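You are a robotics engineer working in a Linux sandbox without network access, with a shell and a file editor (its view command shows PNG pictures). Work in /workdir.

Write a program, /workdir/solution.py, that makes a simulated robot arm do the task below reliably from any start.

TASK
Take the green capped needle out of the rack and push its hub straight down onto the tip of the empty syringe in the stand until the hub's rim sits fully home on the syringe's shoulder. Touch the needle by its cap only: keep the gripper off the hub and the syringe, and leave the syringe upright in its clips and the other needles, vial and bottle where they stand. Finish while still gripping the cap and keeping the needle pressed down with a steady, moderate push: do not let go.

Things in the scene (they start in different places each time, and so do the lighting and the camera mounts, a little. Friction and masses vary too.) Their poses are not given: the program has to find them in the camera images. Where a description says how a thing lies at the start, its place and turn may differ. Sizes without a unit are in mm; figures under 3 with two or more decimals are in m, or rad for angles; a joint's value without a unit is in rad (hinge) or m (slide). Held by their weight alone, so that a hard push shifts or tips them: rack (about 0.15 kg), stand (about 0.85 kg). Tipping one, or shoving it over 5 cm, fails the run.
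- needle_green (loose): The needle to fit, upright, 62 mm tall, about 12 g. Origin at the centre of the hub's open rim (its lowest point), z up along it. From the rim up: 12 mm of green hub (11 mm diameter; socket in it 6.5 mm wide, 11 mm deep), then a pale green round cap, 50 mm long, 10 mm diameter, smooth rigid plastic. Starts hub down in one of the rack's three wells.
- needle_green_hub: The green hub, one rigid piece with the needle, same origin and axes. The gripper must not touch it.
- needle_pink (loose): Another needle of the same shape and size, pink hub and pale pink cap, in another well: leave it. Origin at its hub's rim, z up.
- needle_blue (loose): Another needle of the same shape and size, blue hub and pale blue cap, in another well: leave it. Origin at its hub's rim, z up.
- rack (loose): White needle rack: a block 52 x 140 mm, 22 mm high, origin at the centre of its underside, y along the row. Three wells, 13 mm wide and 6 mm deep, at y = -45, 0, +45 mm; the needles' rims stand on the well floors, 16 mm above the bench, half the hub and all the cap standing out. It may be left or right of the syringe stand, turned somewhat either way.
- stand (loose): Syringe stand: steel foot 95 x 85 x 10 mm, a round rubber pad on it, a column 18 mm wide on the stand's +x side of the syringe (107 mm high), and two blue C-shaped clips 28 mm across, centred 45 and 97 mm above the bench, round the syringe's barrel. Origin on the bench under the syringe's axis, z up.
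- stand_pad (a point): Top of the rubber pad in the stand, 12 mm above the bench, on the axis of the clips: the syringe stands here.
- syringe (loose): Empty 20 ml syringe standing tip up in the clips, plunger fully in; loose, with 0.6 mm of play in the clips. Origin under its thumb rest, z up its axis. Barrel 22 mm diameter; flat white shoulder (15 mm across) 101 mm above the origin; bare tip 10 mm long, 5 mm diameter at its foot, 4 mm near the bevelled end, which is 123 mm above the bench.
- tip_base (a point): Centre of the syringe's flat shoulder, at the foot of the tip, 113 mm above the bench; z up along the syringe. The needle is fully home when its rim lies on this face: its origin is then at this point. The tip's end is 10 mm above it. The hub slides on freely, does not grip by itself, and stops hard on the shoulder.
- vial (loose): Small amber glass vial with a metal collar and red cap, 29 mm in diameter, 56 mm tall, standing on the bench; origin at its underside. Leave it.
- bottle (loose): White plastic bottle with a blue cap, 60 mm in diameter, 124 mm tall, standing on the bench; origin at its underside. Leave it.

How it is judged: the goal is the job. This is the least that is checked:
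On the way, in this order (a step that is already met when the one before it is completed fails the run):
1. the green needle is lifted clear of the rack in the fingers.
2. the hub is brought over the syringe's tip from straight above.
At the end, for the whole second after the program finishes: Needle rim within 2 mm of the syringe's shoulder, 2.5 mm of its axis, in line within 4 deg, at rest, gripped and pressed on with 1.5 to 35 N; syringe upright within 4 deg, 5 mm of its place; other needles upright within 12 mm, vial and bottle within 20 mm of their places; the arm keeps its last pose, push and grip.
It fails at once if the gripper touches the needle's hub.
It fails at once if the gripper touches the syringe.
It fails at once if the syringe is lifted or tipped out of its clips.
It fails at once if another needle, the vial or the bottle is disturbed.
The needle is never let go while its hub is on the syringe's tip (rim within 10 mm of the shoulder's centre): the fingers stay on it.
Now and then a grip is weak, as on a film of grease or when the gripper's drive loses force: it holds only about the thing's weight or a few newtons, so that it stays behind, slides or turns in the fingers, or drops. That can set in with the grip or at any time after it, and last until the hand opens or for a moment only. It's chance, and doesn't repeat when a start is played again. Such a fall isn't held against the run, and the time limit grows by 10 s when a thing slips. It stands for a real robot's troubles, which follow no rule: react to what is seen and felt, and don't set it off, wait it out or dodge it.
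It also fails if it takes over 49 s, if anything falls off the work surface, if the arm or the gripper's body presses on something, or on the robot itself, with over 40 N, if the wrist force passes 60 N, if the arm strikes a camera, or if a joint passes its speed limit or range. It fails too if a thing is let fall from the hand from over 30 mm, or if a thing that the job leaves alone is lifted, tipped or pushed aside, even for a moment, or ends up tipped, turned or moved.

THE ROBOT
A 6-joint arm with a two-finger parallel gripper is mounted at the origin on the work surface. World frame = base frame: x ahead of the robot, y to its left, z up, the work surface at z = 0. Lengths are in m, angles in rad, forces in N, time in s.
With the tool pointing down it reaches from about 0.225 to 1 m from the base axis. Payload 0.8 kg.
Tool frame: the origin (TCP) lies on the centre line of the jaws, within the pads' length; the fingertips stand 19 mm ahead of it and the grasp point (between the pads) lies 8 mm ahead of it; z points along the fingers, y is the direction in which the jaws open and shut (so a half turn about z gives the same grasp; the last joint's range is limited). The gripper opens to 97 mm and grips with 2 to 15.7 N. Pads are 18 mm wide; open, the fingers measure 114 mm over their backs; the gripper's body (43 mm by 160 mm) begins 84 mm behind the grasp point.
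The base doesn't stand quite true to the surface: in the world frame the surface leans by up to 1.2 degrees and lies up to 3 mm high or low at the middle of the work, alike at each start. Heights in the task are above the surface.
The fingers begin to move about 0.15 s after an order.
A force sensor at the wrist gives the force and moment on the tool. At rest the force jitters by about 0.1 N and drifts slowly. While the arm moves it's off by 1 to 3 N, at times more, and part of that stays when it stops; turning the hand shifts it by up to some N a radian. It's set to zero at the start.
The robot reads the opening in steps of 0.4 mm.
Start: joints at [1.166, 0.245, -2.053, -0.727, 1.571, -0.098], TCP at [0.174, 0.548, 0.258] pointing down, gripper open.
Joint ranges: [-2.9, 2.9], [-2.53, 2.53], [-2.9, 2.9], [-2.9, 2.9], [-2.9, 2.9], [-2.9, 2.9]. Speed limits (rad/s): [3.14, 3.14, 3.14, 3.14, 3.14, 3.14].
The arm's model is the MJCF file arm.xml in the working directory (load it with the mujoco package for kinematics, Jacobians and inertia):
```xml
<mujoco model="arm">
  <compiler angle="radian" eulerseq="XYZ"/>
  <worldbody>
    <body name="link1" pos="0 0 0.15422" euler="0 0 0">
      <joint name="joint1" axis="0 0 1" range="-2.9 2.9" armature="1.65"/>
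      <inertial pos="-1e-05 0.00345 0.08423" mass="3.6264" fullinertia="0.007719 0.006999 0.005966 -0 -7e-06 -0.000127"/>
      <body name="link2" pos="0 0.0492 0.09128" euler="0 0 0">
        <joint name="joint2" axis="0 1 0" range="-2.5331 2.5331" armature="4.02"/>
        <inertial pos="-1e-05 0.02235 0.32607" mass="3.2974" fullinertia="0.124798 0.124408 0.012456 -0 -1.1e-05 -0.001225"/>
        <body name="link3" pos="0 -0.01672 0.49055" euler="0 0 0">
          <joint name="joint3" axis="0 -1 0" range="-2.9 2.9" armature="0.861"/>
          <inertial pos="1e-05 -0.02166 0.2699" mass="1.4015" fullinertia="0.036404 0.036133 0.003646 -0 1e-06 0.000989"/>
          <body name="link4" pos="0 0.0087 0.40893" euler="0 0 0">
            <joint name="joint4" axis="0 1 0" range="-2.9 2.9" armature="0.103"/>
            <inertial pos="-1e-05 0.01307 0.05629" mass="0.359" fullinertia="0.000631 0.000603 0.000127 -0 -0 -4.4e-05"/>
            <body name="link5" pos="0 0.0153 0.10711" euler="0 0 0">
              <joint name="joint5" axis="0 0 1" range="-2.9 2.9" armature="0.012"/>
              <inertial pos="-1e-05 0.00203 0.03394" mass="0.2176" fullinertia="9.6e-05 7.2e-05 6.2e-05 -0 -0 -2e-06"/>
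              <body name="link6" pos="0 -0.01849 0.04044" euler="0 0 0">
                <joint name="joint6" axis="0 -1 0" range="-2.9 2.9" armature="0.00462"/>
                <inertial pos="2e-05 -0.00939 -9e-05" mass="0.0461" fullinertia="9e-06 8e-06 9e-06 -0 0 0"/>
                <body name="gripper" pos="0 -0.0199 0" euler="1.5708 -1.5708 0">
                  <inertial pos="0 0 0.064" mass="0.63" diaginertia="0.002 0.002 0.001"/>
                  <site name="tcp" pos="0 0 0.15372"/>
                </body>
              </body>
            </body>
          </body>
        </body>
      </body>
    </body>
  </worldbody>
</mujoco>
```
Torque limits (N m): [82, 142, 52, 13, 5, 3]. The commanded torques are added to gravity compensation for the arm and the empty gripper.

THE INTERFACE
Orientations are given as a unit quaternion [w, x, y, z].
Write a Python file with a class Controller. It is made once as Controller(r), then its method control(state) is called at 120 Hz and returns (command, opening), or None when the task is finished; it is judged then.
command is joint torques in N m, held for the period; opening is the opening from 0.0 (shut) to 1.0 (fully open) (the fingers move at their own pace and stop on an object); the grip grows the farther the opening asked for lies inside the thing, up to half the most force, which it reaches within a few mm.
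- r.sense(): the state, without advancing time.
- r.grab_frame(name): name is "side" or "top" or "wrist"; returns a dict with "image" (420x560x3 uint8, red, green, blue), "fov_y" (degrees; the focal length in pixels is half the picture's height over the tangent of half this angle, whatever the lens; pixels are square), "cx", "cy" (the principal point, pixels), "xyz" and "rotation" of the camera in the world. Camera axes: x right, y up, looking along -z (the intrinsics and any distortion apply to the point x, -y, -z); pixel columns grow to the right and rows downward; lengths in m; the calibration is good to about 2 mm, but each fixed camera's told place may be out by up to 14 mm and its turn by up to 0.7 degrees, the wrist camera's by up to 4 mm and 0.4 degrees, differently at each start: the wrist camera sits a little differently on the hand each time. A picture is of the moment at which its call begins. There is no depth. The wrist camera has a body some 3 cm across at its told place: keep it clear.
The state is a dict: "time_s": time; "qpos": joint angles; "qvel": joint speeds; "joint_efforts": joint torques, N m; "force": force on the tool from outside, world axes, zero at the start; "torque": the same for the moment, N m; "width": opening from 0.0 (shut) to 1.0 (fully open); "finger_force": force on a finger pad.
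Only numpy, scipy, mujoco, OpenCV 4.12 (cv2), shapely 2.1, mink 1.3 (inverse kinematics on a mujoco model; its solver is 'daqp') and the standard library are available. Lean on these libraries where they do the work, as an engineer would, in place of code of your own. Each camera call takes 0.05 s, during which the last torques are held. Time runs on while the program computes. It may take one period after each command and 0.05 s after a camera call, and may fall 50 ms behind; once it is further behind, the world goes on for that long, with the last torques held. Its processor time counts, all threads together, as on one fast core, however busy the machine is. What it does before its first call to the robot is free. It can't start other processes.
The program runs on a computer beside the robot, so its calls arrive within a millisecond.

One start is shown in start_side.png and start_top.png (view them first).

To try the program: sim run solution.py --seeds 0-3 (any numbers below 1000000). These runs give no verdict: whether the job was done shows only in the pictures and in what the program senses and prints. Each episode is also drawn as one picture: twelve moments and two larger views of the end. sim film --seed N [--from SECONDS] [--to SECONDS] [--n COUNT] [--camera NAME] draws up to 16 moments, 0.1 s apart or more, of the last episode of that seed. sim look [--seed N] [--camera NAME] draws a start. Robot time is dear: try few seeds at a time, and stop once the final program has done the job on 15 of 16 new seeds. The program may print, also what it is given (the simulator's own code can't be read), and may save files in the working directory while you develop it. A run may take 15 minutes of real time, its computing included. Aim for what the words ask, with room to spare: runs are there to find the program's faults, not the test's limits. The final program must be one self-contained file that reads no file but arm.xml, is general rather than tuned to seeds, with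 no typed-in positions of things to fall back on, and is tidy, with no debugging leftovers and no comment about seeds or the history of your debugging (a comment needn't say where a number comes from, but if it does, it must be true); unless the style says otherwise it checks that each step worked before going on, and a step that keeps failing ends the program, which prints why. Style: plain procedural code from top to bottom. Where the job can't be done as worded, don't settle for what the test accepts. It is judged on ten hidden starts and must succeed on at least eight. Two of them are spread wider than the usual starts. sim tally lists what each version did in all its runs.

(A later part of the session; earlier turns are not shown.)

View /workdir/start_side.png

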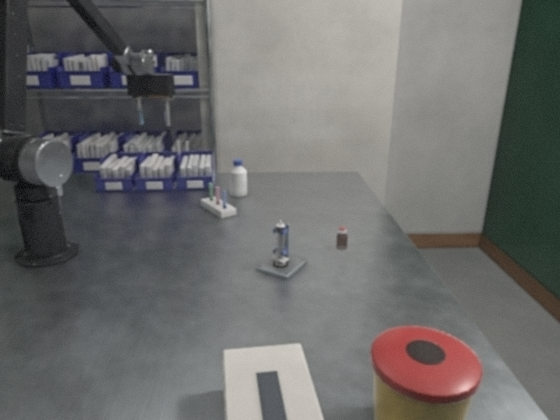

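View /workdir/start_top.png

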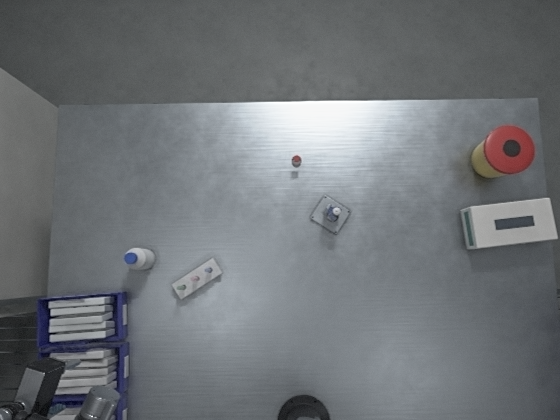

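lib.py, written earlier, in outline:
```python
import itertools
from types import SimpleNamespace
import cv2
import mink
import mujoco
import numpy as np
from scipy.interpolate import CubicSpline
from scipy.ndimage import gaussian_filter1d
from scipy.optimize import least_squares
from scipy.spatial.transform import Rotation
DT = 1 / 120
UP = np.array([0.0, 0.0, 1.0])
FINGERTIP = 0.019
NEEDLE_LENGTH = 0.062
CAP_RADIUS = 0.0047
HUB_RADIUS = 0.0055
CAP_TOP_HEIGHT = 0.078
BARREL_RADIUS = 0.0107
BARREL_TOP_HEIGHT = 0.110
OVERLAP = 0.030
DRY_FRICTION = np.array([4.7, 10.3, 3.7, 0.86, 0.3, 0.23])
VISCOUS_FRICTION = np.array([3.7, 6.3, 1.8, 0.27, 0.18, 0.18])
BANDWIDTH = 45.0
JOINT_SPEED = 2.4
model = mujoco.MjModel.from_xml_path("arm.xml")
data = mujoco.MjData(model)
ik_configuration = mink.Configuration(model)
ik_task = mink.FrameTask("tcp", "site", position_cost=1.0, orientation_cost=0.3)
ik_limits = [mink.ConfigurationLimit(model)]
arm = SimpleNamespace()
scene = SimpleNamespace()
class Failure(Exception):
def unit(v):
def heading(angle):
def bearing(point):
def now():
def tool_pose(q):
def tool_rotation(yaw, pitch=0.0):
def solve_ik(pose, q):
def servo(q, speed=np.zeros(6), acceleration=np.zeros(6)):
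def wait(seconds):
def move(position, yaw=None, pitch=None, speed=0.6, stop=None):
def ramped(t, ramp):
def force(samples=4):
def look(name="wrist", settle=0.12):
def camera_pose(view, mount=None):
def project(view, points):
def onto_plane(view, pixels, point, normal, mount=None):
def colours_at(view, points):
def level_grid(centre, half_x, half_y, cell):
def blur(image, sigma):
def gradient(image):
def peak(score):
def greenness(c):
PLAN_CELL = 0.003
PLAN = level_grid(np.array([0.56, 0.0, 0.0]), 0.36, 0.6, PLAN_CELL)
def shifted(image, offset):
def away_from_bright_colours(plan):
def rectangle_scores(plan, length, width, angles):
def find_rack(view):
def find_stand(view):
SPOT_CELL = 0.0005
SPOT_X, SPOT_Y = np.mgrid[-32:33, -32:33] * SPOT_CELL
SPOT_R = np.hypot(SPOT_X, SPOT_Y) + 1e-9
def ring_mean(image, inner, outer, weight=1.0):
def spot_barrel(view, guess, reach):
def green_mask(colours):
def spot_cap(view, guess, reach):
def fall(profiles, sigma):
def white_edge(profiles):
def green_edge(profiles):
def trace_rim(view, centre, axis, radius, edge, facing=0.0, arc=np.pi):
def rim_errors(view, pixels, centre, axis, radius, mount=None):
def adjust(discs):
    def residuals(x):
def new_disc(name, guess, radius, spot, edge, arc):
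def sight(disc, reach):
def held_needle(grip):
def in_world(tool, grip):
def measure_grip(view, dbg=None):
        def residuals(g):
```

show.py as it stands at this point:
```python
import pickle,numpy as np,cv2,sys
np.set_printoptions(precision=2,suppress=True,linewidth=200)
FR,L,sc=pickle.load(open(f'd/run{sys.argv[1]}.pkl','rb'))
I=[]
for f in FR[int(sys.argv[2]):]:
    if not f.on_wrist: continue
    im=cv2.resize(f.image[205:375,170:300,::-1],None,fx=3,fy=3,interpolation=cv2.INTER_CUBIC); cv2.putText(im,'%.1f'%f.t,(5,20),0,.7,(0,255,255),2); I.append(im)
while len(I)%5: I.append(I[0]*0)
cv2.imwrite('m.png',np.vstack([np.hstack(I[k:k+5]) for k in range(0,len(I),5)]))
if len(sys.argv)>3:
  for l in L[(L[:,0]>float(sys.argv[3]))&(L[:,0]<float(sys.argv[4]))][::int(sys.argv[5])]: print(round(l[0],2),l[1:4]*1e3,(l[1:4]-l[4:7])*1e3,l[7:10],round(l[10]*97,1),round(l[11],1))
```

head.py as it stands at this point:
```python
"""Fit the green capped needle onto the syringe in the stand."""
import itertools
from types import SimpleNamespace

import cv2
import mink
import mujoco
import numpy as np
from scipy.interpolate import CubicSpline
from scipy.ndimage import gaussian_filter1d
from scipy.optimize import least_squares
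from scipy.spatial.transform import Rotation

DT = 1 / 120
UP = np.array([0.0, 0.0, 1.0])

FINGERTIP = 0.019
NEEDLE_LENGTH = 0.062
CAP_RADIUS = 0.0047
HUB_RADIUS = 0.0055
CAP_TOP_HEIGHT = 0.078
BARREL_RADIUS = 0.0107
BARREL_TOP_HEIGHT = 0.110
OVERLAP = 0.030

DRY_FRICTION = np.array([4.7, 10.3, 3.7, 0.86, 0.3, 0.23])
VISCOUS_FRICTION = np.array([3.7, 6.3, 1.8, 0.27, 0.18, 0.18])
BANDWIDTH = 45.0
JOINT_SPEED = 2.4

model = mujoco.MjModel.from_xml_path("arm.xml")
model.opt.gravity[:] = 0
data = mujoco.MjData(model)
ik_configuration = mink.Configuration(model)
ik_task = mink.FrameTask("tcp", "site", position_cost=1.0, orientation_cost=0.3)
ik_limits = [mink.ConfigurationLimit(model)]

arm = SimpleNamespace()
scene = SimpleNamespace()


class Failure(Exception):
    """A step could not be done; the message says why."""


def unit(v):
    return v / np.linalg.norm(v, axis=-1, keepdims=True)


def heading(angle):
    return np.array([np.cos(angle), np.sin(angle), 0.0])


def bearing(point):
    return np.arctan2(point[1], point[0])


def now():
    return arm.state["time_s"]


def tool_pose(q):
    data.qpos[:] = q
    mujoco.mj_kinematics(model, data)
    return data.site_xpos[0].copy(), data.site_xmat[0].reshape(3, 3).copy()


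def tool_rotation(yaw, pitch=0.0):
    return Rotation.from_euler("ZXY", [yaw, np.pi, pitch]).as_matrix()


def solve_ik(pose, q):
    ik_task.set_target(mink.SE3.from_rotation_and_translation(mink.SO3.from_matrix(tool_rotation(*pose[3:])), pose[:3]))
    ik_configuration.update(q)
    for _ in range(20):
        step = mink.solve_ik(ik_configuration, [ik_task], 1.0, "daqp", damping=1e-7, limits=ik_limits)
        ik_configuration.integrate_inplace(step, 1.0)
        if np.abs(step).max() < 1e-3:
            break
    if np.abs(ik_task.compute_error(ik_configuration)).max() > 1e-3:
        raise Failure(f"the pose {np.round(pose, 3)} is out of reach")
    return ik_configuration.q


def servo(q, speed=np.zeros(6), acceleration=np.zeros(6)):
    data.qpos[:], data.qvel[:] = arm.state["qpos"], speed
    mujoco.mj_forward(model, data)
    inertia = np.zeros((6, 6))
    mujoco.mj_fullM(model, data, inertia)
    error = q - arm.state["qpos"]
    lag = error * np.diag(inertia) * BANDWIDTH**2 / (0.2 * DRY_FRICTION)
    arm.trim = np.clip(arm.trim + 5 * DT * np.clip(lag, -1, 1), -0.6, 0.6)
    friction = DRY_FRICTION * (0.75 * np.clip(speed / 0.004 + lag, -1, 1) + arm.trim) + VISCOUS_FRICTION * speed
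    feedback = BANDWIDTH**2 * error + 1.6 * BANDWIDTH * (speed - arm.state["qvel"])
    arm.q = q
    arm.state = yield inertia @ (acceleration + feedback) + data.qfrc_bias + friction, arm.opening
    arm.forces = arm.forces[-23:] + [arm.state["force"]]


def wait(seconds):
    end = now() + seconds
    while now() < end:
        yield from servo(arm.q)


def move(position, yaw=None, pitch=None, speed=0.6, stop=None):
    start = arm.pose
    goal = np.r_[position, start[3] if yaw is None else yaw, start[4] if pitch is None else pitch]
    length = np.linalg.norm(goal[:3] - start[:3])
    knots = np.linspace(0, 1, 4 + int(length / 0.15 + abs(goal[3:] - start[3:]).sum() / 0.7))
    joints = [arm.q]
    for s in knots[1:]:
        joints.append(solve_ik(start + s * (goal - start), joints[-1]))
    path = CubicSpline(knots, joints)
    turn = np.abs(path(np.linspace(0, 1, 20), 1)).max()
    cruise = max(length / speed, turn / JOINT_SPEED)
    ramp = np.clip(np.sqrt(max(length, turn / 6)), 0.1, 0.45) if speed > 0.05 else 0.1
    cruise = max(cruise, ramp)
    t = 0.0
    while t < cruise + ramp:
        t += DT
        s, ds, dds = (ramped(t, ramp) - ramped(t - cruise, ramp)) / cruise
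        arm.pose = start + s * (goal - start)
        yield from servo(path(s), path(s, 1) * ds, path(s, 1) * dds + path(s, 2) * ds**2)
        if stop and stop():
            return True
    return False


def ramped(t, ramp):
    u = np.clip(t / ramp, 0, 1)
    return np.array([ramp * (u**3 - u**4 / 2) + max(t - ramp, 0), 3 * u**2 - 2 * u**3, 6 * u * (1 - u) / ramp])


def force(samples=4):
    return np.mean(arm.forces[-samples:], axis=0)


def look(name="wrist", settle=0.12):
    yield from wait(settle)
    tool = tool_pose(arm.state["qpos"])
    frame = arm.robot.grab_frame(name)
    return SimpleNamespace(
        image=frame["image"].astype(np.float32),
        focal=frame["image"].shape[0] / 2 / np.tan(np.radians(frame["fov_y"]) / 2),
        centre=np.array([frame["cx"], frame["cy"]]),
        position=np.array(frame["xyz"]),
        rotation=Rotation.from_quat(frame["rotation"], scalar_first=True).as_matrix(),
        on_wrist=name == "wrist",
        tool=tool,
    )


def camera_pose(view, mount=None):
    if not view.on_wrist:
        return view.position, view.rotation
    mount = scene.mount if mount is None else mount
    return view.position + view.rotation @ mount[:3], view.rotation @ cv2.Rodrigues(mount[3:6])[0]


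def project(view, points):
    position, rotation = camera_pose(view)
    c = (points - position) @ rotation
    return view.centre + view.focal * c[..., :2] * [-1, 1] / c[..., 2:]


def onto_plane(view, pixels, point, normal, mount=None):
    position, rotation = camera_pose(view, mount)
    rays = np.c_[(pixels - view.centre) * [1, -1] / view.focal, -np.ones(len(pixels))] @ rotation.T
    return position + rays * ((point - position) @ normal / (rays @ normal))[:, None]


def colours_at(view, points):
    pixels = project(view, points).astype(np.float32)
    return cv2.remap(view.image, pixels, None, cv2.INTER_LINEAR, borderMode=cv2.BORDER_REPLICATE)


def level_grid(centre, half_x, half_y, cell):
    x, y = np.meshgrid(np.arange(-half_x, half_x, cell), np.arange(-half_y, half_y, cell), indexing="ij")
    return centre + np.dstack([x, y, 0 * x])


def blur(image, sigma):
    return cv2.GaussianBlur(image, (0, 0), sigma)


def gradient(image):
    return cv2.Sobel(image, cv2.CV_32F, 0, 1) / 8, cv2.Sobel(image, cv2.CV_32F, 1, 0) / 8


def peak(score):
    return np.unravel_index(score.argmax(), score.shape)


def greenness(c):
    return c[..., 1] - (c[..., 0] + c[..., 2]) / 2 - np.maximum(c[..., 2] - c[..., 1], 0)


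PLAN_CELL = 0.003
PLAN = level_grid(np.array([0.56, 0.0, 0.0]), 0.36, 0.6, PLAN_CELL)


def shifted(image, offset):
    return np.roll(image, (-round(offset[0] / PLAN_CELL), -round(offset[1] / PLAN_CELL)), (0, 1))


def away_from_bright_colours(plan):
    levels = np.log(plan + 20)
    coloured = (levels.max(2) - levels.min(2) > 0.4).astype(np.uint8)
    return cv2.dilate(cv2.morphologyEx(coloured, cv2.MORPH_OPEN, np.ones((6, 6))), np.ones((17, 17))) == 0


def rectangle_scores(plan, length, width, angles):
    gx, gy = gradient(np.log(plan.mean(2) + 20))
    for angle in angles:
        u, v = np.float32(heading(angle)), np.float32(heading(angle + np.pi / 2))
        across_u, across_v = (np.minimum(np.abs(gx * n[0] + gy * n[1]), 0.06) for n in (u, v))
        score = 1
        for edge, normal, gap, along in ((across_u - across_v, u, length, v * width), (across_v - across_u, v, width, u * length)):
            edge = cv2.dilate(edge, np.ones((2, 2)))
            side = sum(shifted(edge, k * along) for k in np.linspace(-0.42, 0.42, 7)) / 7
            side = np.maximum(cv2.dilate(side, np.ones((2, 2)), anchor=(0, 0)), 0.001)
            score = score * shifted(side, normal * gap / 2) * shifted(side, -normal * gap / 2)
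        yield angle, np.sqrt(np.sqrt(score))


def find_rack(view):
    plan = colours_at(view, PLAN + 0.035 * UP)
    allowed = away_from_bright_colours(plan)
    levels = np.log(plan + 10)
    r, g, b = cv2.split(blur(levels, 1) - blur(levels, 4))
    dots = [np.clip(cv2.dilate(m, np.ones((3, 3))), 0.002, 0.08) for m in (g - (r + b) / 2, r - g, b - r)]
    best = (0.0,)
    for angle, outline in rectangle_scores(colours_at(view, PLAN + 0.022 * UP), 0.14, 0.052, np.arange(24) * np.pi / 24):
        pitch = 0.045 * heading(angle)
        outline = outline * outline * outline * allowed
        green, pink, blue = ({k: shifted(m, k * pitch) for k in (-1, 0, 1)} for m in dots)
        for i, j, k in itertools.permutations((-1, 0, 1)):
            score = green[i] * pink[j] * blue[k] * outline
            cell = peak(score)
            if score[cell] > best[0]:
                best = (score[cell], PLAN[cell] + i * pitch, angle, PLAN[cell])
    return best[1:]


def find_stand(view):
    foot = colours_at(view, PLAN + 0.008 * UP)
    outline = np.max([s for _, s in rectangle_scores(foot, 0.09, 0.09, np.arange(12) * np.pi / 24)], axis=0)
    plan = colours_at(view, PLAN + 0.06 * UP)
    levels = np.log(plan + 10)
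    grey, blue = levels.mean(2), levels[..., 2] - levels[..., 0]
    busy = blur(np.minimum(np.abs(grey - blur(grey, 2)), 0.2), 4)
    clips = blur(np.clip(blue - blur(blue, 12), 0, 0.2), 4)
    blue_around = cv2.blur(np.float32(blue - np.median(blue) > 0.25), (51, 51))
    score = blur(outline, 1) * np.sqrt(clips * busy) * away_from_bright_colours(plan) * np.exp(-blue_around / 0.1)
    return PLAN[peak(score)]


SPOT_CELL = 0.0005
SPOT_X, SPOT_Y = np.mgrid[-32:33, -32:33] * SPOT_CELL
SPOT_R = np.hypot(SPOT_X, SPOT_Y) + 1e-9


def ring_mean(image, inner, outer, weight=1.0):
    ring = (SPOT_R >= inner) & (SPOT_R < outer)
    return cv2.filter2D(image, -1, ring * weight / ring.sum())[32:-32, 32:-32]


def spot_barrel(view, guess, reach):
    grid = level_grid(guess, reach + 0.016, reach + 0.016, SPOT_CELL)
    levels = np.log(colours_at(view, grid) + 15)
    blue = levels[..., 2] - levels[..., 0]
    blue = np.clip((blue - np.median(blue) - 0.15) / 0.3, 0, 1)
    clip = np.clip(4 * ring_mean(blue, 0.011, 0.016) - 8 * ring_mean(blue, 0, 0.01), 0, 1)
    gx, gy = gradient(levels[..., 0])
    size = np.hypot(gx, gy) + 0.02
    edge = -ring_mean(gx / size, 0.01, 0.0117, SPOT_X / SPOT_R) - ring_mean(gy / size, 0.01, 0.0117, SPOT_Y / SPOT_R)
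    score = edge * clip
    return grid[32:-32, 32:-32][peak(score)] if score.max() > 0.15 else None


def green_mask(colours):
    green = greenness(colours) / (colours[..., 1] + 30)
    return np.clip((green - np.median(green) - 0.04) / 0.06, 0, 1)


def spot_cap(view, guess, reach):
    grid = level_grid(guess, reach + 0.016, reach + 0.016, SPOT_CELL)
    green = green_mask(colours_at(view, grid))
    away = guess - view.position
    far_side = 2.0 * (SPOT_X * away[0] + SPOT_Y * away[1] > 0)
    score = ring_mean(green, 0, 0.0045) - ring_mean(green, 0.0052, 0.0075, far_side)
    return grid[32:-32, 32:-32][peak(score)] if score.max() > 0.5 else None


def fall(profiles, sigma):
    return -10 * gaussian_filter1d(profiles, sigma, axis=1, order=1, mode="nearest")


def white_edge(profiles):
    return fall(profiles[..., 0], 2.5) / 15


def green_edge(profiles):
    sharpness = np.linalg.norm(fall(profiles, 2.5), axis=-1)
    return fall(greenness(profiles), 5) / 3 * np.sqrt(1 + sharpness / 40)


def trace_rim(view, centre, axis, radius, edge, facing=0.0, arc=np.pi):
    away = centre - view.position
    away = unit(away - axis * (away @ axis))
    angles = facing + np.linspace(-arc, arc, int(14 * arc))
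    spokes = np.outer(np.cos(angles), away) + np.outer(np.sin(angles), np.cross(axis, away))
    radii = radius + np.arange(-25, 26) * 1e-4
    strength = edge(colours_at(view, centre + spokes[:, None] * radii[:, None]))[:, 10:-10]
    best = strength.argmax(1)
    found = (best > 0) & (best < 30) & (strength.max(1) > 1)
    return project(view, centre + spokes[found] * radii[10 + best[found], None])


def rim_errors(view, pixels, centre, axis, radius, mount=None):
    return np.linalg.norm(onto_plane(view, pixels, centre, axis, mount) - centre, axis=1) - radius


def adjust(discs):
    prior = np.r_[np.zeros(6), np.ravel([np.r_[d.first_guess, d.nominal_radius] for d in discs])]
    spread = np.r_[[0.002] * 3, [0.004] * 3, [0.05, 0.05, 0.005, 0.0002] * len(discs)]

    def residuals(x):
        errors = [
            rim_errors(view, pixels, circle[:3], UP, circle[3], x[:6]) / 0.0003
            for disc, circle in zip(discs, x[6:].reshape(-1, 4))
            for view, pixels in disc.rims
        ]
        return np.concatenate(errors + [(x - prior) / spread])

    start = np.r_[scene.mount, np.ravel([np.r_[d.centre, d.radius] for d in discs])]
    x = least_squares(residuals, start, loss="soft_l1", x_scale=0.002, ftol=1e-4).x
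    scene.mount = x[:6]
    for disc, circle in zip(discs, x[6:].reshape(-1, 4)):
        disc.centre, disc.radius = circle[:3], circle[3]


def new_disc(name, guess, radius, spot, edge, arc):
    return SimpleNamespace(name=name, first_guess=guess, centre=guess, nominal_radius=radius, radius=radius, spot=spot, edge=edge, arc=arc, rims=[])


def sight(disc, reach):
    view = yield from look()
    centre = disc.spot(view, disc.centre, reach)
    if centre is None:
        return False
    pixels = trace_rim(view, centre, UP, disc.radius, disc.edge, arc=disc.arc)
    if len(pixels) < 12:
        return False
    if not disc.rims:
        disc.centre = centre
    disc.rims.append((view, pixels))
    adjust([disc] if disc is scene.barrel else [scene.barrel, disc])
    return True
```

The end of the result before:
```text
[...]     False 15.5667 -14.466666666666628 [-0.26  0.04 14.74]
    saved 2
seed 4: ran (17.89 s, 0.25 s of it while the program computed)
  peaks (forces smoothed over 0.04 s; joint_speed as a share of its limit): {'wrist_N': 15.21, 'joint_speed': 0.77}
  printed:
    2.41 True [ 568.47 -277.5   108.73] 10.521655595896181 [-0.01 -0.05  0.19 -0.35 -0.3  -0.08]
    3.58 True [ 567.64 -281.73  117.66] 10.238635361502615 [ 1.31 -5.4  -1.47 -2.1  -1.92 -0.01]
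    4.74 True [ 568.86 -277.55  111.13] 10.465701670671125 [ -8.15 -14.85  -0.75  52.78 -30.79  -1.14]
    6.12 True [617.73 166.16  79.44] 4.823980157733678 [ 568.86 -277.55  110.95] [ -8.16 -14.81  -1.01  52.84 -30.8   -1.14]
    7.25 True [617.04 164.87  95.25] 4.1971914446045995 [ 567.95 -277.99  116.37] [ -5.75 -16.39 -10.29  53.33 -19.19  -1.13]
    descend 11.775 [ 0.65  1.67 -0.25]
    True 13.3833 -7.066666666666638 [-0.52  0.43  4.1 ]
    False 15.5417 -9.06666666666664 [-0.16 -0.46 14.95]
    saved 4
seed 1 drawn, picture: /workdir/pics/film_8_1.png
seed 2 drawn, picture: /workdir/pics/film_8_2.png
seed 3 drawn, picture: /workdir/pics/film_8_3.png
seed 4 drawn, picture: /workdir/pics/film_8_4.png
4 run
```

```bash
cd /workdir; cat head.py hand.py > lib.py; cat > t_bar.py <<'E'
import lib as S,pickle,numpy as np,cv2,sys,time
np.set_printoptions(precision=2,suppress=True,linewidth=200)
rows=[]
for n in sys.argv[1:]:
  FR,L,sc=pickle.load(open(f'd/run{n}.pkl','rb')); S.scene.mount=np.zeros(6); row=[]
  for f in FR[1:4]:
    f.image=f.image.astype(np.float32)
    c=S.spot_barrel(f,sc['barrel'],.03); x,y=np.round(S.project(f,sc['barrel'])).astype(int)
    im=cv2.resize(f.image[y-50:y+50,x-50:x+50,::-1],None,fx=4,fy=4,interpolation=cv2.INTER_CUBIC)
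    if c is not None:
      for p in S.trace_rim(f,c,S.UP,.0107,S.white_edge): cv2.circle(im,tuple(np.round((p-[x-50,y-50]+.5)*4-.5).astype(int)),1,(0,0,255),-1)
    row.append(im)
  rows.append(np.hstack(row))
cv2.imwrite('m.png',np.vstack(rows))
E
python t_bar.py 1 2 3 4; cp m.png m2.png; python show.py 1 5 13.3 18 8
```

View /workdir/m2.png

```text
13.31 [571.65 143.9  169.71] [-0.   -0.02 -0.01] [-0.76  0.12  0.13] 9.8 7.8
13.38 [571.68 143.91 169.22] [ 0.03 -0.01  0.03] [-0.88  0.25  0.3 ] 9.8 7.8
13.44 [571.63 143.9  168.63] [-0.02 -0.02 -0.01] [-1.31 -0.37 -0.01] 9.8 7.8
13.51 [571.68 143.9  168.11] [ 0.03 -0.02 -0.01] [-1.01  0.07  0.38] 9.8 7.8
13.58 [571.64 143.9  167.58] [-0.01 -0.03 -0.01] [-1.12 -0.12  0.25] 9.8 7.8
13.64 [571.76 143.93 167.17] [ 0.1  -0.    0.12] [-0.99 -0.02  1.64] 9.8 7.8
13.71 [572.01 143.95 167.05] [0.36 0.03 0.27] [-1.39 -0.22  4.84] 9.8 7.8
13.78 [572.03 143.97 167.06] [0.38 0.04 0.28] [-1.13  0.21  4.97] 9.8 7.8
13.84 [572.02 143.97 167.05] [0.37 0.04 0.27] [-1.21 -0.04  4.79] 9.8 7.8
13.91 [572.03 143.97 167.06] [0.37 0.04 0.28] [-1.13 -0.05  5.02] 9.8 7.8
13.98 [572.03 143.97 167.06] [0.38 0.04 0.27] [-0.95 -0.14  5.05] 9.8 7.8
14.04 [572.03 143.97 167.06] [0.38 0.05 0.28] [-1.16  0.04  5.1 ] 9.8 7.8
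14.11 [572.02 143.97 167.05] [0.37 0.04 0.27] [-1.24 -0.03  5.09] 9.8 7.8
14.18 [572.03 143.96 167.05] [0.37 0.04 0.27] [-1.22  0.07  4.98] 9.8 7.8
14.24 [572.03 143.97 167.06] [0.38 0.04 0.28] [-1.26  0.22  4.98] 9.8 7.8
14.31 [572.03 143.97 167.05] [0.37 0.04 0.27] [-1.09  0.14  5.09] 9.8 7.8
14.38 [572.03 143.96 167.05] [0.38 0.04 0.27] [-1.28  0.13  5.07] 9.8 7.8
14.44 [572.03 143.96 167.06] [0.38 0.03 0.28] [-1.36  0.02  4.76] 9.8 7.8
14.51 [572.03 143.97 167.05] [0.38 0.04 0.27] [-1.15  0.21  4.96] 9.8 7.8
14.58 [572.03 143.97 167.06] [0.38 0.04 0.28] [-1.2   0.08  5.01] 9.8 7.8
14.64 [572.03 143.96 167.06] [0.38 0.04 0.28] [-1.32  0.13  5.05] 9.8 7.8
14.76 [572.03 143.97 167.06] [0.38 0.05 0.29] [-1.22  0.26  4.92] 9.8 7.8
14.82 [571.98 143.96 167.04] [0.33 0.04 0.36] [-1.2  -0.15  5.86] 9.8 7.8
14.89 [572.   143.96 167.03] [0.34 0.03 0.48] [-1.22 -0.02  6.19] 9.8 7.8
14.96 [572.13 143.98 166.91] [0.48 0.05 0.5 ] [-1.41 -0.04 11.15] 9.8 7.8
15.02 [572.19 143.99 166.84] [0.54 0.06 0.55] [-1.38 -0.32 12.55] 9.8 7.9
15.09 [572.29 144.01 166.8 ] [0.64 0.08 0.65] [-1.53 -0.2  14.33] 9.8 7.9
15.16 [572.3  144.01 166.65] [0.65 0.08 0.63] [-1.6  -0.01 13.4 ] 9.8 7.9
15.22 [572.34 144.02 166.53] [0.69 0.09 0.64] [-1.45 -0.05 12.89] 9.8 7.9
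15.29 [572.39 144.03 166.47] [0.74 0.1  0.72] [-1.6  -0.08 13.49] 9.8 7.9
15.36 [572.41 144.03 166.32] [0.75 0.11 0.71] [-1.39 -0.07 12.83] 9.8 7.9
15.42 [572.5  144.05 166.27] [0.85 0.12 0.79] [-0.99 -0.18 13.78] 9.8 7.8
15.49 [572.46 144.04 166.12] [0.8  0.12 0.77] [-1.33 -0.19 14.37] 9.8 7.9
15.56 [572.45 144.05 165.96] [0.8  0.12 0.74] [-1.41 -0.13 13.18] 9.8 7.9
15.62 [572.47 144.03 165.86] [0.81 0.11 0.77] [-1.39 -0.13 13.59] 9.8 7.9
15.69 [572.47 144.05 165.72] [0.82 0.12 0.77] [-1.46  0.02 13.29] 9.8 7.9
15.76 [572.47 144.04 165.6 ] [0.82 0.11 0.78] [-1.7   0.16 13.7 ] 9.8 7.9
15.82 [572.5  144.05 165.59] [0.84 0.13 0.81] [-1.46  0.22 14.19] 9.8 7.9
15.89 [572.5  144.05 165.59] [0.85 0.12 0.81] [-1.57  0.07 14.12] 9.8 7.9
15.96 [572.51 144.04 165.59] [0.85 0.12 0.81] [-1.69  0.04 14.37] 9.8 7.9
16.02 [572.5  144.05 165.6 ] [0.85 0.12 0.82] [-1.55  0.1  14.34] 9.8 7.9
16.09 [572.46 144.04 165.53] [0.81 0.11 0.75] [-1.54 -0.   13.24] 9.8 7.9
16.16 [572.46 144.05 165.53] [0.81 0.12 0.75] [-1.42  0.02 13.21] 9.8 7.9
16.23 [572.46 144.05 165.52] [0.81 0.12 0.74] [-1.64  0.09 13.42] 9.8 7.9
16.29 [572.47 144.04 165.53] [0.81 0.11 0.75] [-1.41  0.06 13.41] 9.8 7.9
16.36 [572.47 144.05 165.53] [0.81 0.12 0.75] [-1.46 -0.01 13.27] 9.8 7.9
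16.42 [572.46 144.04 165.52] [0.81 0.11 0.74] [-1.39 -0.08 13.22] 9.8 7.9
16.49 [572.47 144.04 165.54] [0.81 0.12 0.76] [-1.61  0.12 13.54] 9.8 7.9
16.56 [572.47 144.05 165.54] [0.82 0.12 0.76] [-1.47  0.01 13.1 ] 9.8 7.9
16.62 [572.47 144.04 165.54] [0.81 0.12 0.75] [-1.47  0.03 13.29] 9.8 7.9
16.69 [572.46 144.04 165.54] [0.81 0.11 0.75] [-1.45 -0.06 13.48] 9.8 7.9
16.76 [572.47 144.04 165.53] [0.82 0.11 0.75] [-1.49 -0.06 13.27] 9.8 7.9
16.82 [572.46 144.05 165.54] [0.81 0.12 0.75] [-1.58 -0.12 13.33] 9.8 7.9
[ WARN:0@1.569] global loadsave.cpp:1063 imwrite_ Unsupported depth image for selected encoder is fallbacked to CV_8U.
```

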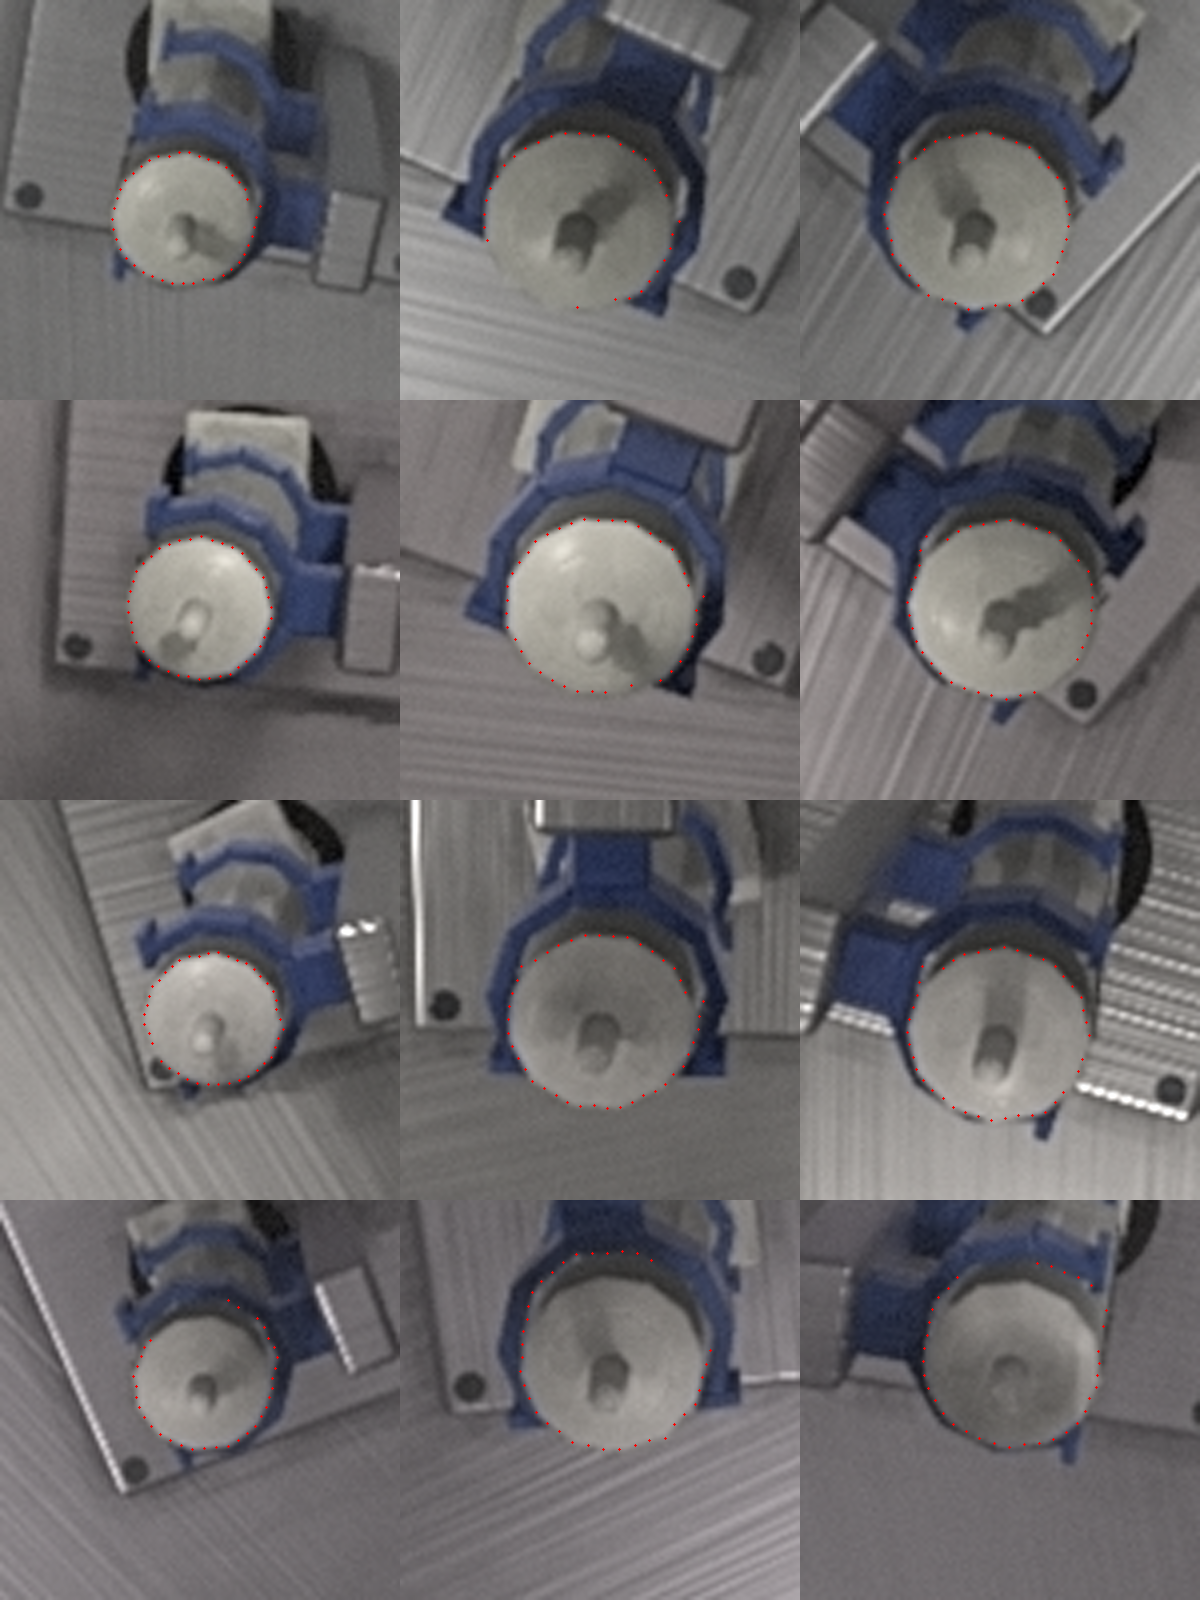

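```bash
cd /workdir; python - <<'E'
s=open('head.py').read()
a=s.index('def spot_barrel'); b=s.index('def green_mask')
s=s[:a]+'''def spot_barrel(view, guess, reach):
    grid = level_grid(guess, reach + 0.016, reach + 0.016, SPOT_CELL)
    levels = np.log(colours_at(view, grid) + 15)
    red, blue = levels[..., 0], levels[..., 2] - levels[..., 0]
    blue = np.clip((blue - np.median(blue) - 0.15) / 0.3, 0, 1)
    clip = np.clip(5 * ring_mean(blue, 0.011, 0.016) - 10 * ring_mean(blue, 0, 0.01), 0, 1)
    gx, gy = gradient(red)
    size = np.hypot(gx, gy) + 0.03
    edge = -ring_mean(gx / size, 0.01, 0.0114, SPOT_X / SPOT_R) - ring_mean(gy / size, 0.01, 0.0114, SPOT_Y / SPOT_R)
    clutter = ring_mean(np.minimum(size - 0.03, 0.12), 0.0065, 0.0095)
    score = edge * clip * np.exp(-clutter / 0.02)
    scene.score = score
    return grid[32:-32, 32:-32][peak(score)] if score.max() > 0.03 else None


'''+s[b:]
s=s.replace('''        return np.concatenate(errors + [(x - prior) / spread])
''','''        return np.r_[softened(np.concatenate(errors)), (x - prior) / spread]
''').replace('start, loss="soft_l1", x_scale','start, x_scale')
s=s.replace('def adjust(','''def softened(errors):
    return np.sign(errors) * np.sqrt(np.log1p(errors**2))


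def adjust(''')
open('head.py','w').write(s)
E
cat head.py hand.py > lib.py; cat > t_cal.py <<'E'
import lib as S,pickle,numpy as np,cv2,sys,time
from scipy.ndimage import maximum_filter
np.set_printoptions(precision=2,suppress=True,linewidth=200)
rows=[];H=[]
for n in sys.argv[1:]:
  FR,L,sc=pickle.load(open(f'd/run{n}.pkl','rb')); S.scene.mount=np.zeros(6); row=[]
  for f in FR: f.image=f.image.astype(np.float32)
  g=sc['barrel']+[.012,-.01,0]; g[2]=.11
  S.scene.barrel=b=S.new_disc('b',g,S.BARREL_RADIUS,S.spot_barrel,S.white_edge,np.pi)
  g=FR[5].tool[0].copy(); g[2]=.078
  c=S.new_disc('c',g,S.CAP_RADIUS,S.spot_cap,S.green_edge,1.7)
  for f,d,r in zip(FR[1:7],(b,b,b,c,c,c),(.04,.012,.012,.06,.012,.012)):
    def look():
        return f
        yield
    S.look=look; t=time.time()
    try: next(S.sight(d,r))
    except StopIteration as e: ok=e.value
    s=S.scene.score; pk=np.sort(s[(maximum_filter(s,5)==s)])[::-1][:2]
    print(n,ok,pk if d is b else '',d.centre*1e3,round(d.radius*1e3,2),S.scene.mount*1e3,round(time.time()-t,2))
  print([(len(p),float(np.mean(abs(S.rim_errors(v,p,d.centre,S.UP,d.radius))<.0004).round(2))) for d in (b,c) for v,p in d.rims])
  H.append((b.centre,c.centre)); sc['mount']=S.scene.mount; sc['barrel']=b.centre; sc['cap']=c.centre
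  pickle.dump(sc,open(f'd/cal{n}.pkl','wb'))
A=np.array([np.r_[b[:2]-c[:2],1] for b,c in H]); y=np.array([b[2]-c[2] for b,c in H]); x=np.linalg.lstsq(A,y,rcond=None)[0]; print(x*1e3,(A@x-y)*1e3)
E
python t_cal.py 0 1 2 3 4
```

```text
0 True [0.29 0.02] [ 542.42 -119.84  110.64] 10.69 [ 0.03  0.03 -0.1  -0.34 -0.03  0.  ] 0.07
0 True [0.25 0.03] [ 543.23 -116.79  111.25] 10.61 [-0.6   2.21  0.37  1.8   0.42 -0.38] 0.06
0 True [0.28 0.01] [ 543.17 -116.54  110.41] 10.64 [-0.96  1.88  0.43  4.5  -0.56 -0.73] 0.06
0 True  [583.16 212.2   80.14] 4.86 [-0.97  1.93  0.12  4.53 -0.56 -0.73] 0.12
0 True  [582.47 211.1   82.77] 4.81 [-0.96  2.31  0.    4.64 -0.93 -0.81] 0.07
0 True  [582.45 211.16  82.45] 4.79 [-1.29  2.6   0.16  3.64 -2.64 -2.51] 0.06
[(42, 0.86), (42, 0.83), (43, 0.98), (23, 1.0), (23, 1.0), (23, 1.0)]
1 True [0.24 0.02] [568.6  140.41 112.32] 10.75 [ 0.03  0.09 -0.36 -0.53  0.06  0.03] 0.06
1 True [0.22 0.01] [571.63 143.84 114.8 ] 10.62 [ 2.33  2.   -0.27  1.51 -1.84  0.02] 0.06
1 True [0.29 0.  ] [571.63 143.83 115.02] 10.61 [ 2.3   1.92 -0.33  1.54 -1.87  0.03] 0.04
1 True  [ 497.   -305.15   76.63] 4.55 [ 2.3   1.88 -0.14  1.54 -1.88  0.01] 0.13
1 True  [ 496.93 -304.72   73.06] 4.68 [ 2.37  1.99  0.65  2.72 -2.1  -0.35] 0.09
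1 True  [ 496.92 -304.71   73.14] 4.7 [ 2.26  1.92  0.58  2.74 -2.47 -0.56] 0.05
[(43, 0.95), (32, 0.94), (42, 1.0), (23, 1.0), (23, 1.0), (23, 1.0)]
2 True [0.31 0.05] [535.59  79.   112.64] 10.78 [ 0.02  0.1  -0.41  0.32 -0.15 -0.03] 0.06
2 True [0.25 0.03] [536.15  79.89 113.46] 10.74 [ 0.35  0.82 -0.36  0.47 -0.07  0.  ] 0.05
2 True [0.24 0.02] [536.29  80.15 113.24] 10.72 [-0.5   0.92 -0.3   1.06 -3.53 -1.67] 0.05
2 True  [ 573.08 -271.85   79.44] 4.8 [-0.5   0.96 -0.49  1.11 -3.52 -1.67] 0.1
2 True  [ 572.6  -270.07   73.77] 4.82 [-0.52  0.54  0.16  1.66 -3.43 -1.69] 0.07
2 True  [ 572.62 -270.08   73.54] 4.82 [-0.21  0.59  0.26  1.84 -2.23 -1.31] 0.05
[(43, 1.0), (41, 0.88), (43, 0.88), (23, 0.96), (23, 0.96), (23, 1.0)]
3 True [0.3  0.02] [ 697.77 -169.39  108.87] 10.63 [ 0.02 -0.05  0.18 -0.19  0.1   0.04] 0.07
3 True [0.3  0.03] [ 698.58 -166.02  110.88] 10.53 [-0.87  2.15  0.42  1.29  1.26 -0.22] 0.05
3 True [0.2  0.01] [ 698.25 -165.99  109.52] 10.57 [-0.02  2.02  0.61  2.75  4.6  -0.25] 0.05
3 True  [580.93 177.48  80.33] 4.86 [-0.02  2.07  0.28  2.8   4.62 -0.24] 0.1
3 True  [580.87 176.53  81.53] 4.76 [-0.09  2.55  0.49  3.19  3.65 -0.63] 0.1
3 True  [580.85 176.52  81.22] 4.77 [-0.17  2.79  0.66  2.6   3.01 -1.19] 0.13
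[(40, 0.95), (42, 0.88), (40, 0.95), (23, 0.91), (23, 1.0), (23, 1.0)]
4 True [0.17 0.02] [ 567.99 -277.74  107.1 ] 10.56 [ 0.03 -0.12  0.45 -0.26  0.    0.01] 0.07
4 True [0.27 0.04] [ 567.63 -278.49  106.29] 10.58 [ 0.23 -0.52  0.48 -0.88 -0.26  0.02] 0.05
4 True [0.19 0.  ] [ 567.63 -278.14  104.65] 10.66 [ 0.01 -0.69  0.71  2.03 -0.46  0.06] 0.05
4 True  [617.25 164.85  79.3 ] 4.8 [-0.   -0.66  0.53  2.07 -0.47  0.06] 0.09
4 True  [617.27 164.67  78.89] 4.76 [-0.1  -0.39  0.81  2.2  -1.01 -0.14] 0.05
4 True  [617.26 164.67  78.64] 4.78 [-0.16 -0.28  0.91  1.98 -1.32 -0.28] 0.08
[(41, 0.98), (43, 0.91), (41, 0.95), (23, 1.0), (23, 1.0), (23, 1.0)]
[-3.88 19.54 32.98] [ 0.5   0.21 -0.29 -0.16 -0.26]
```

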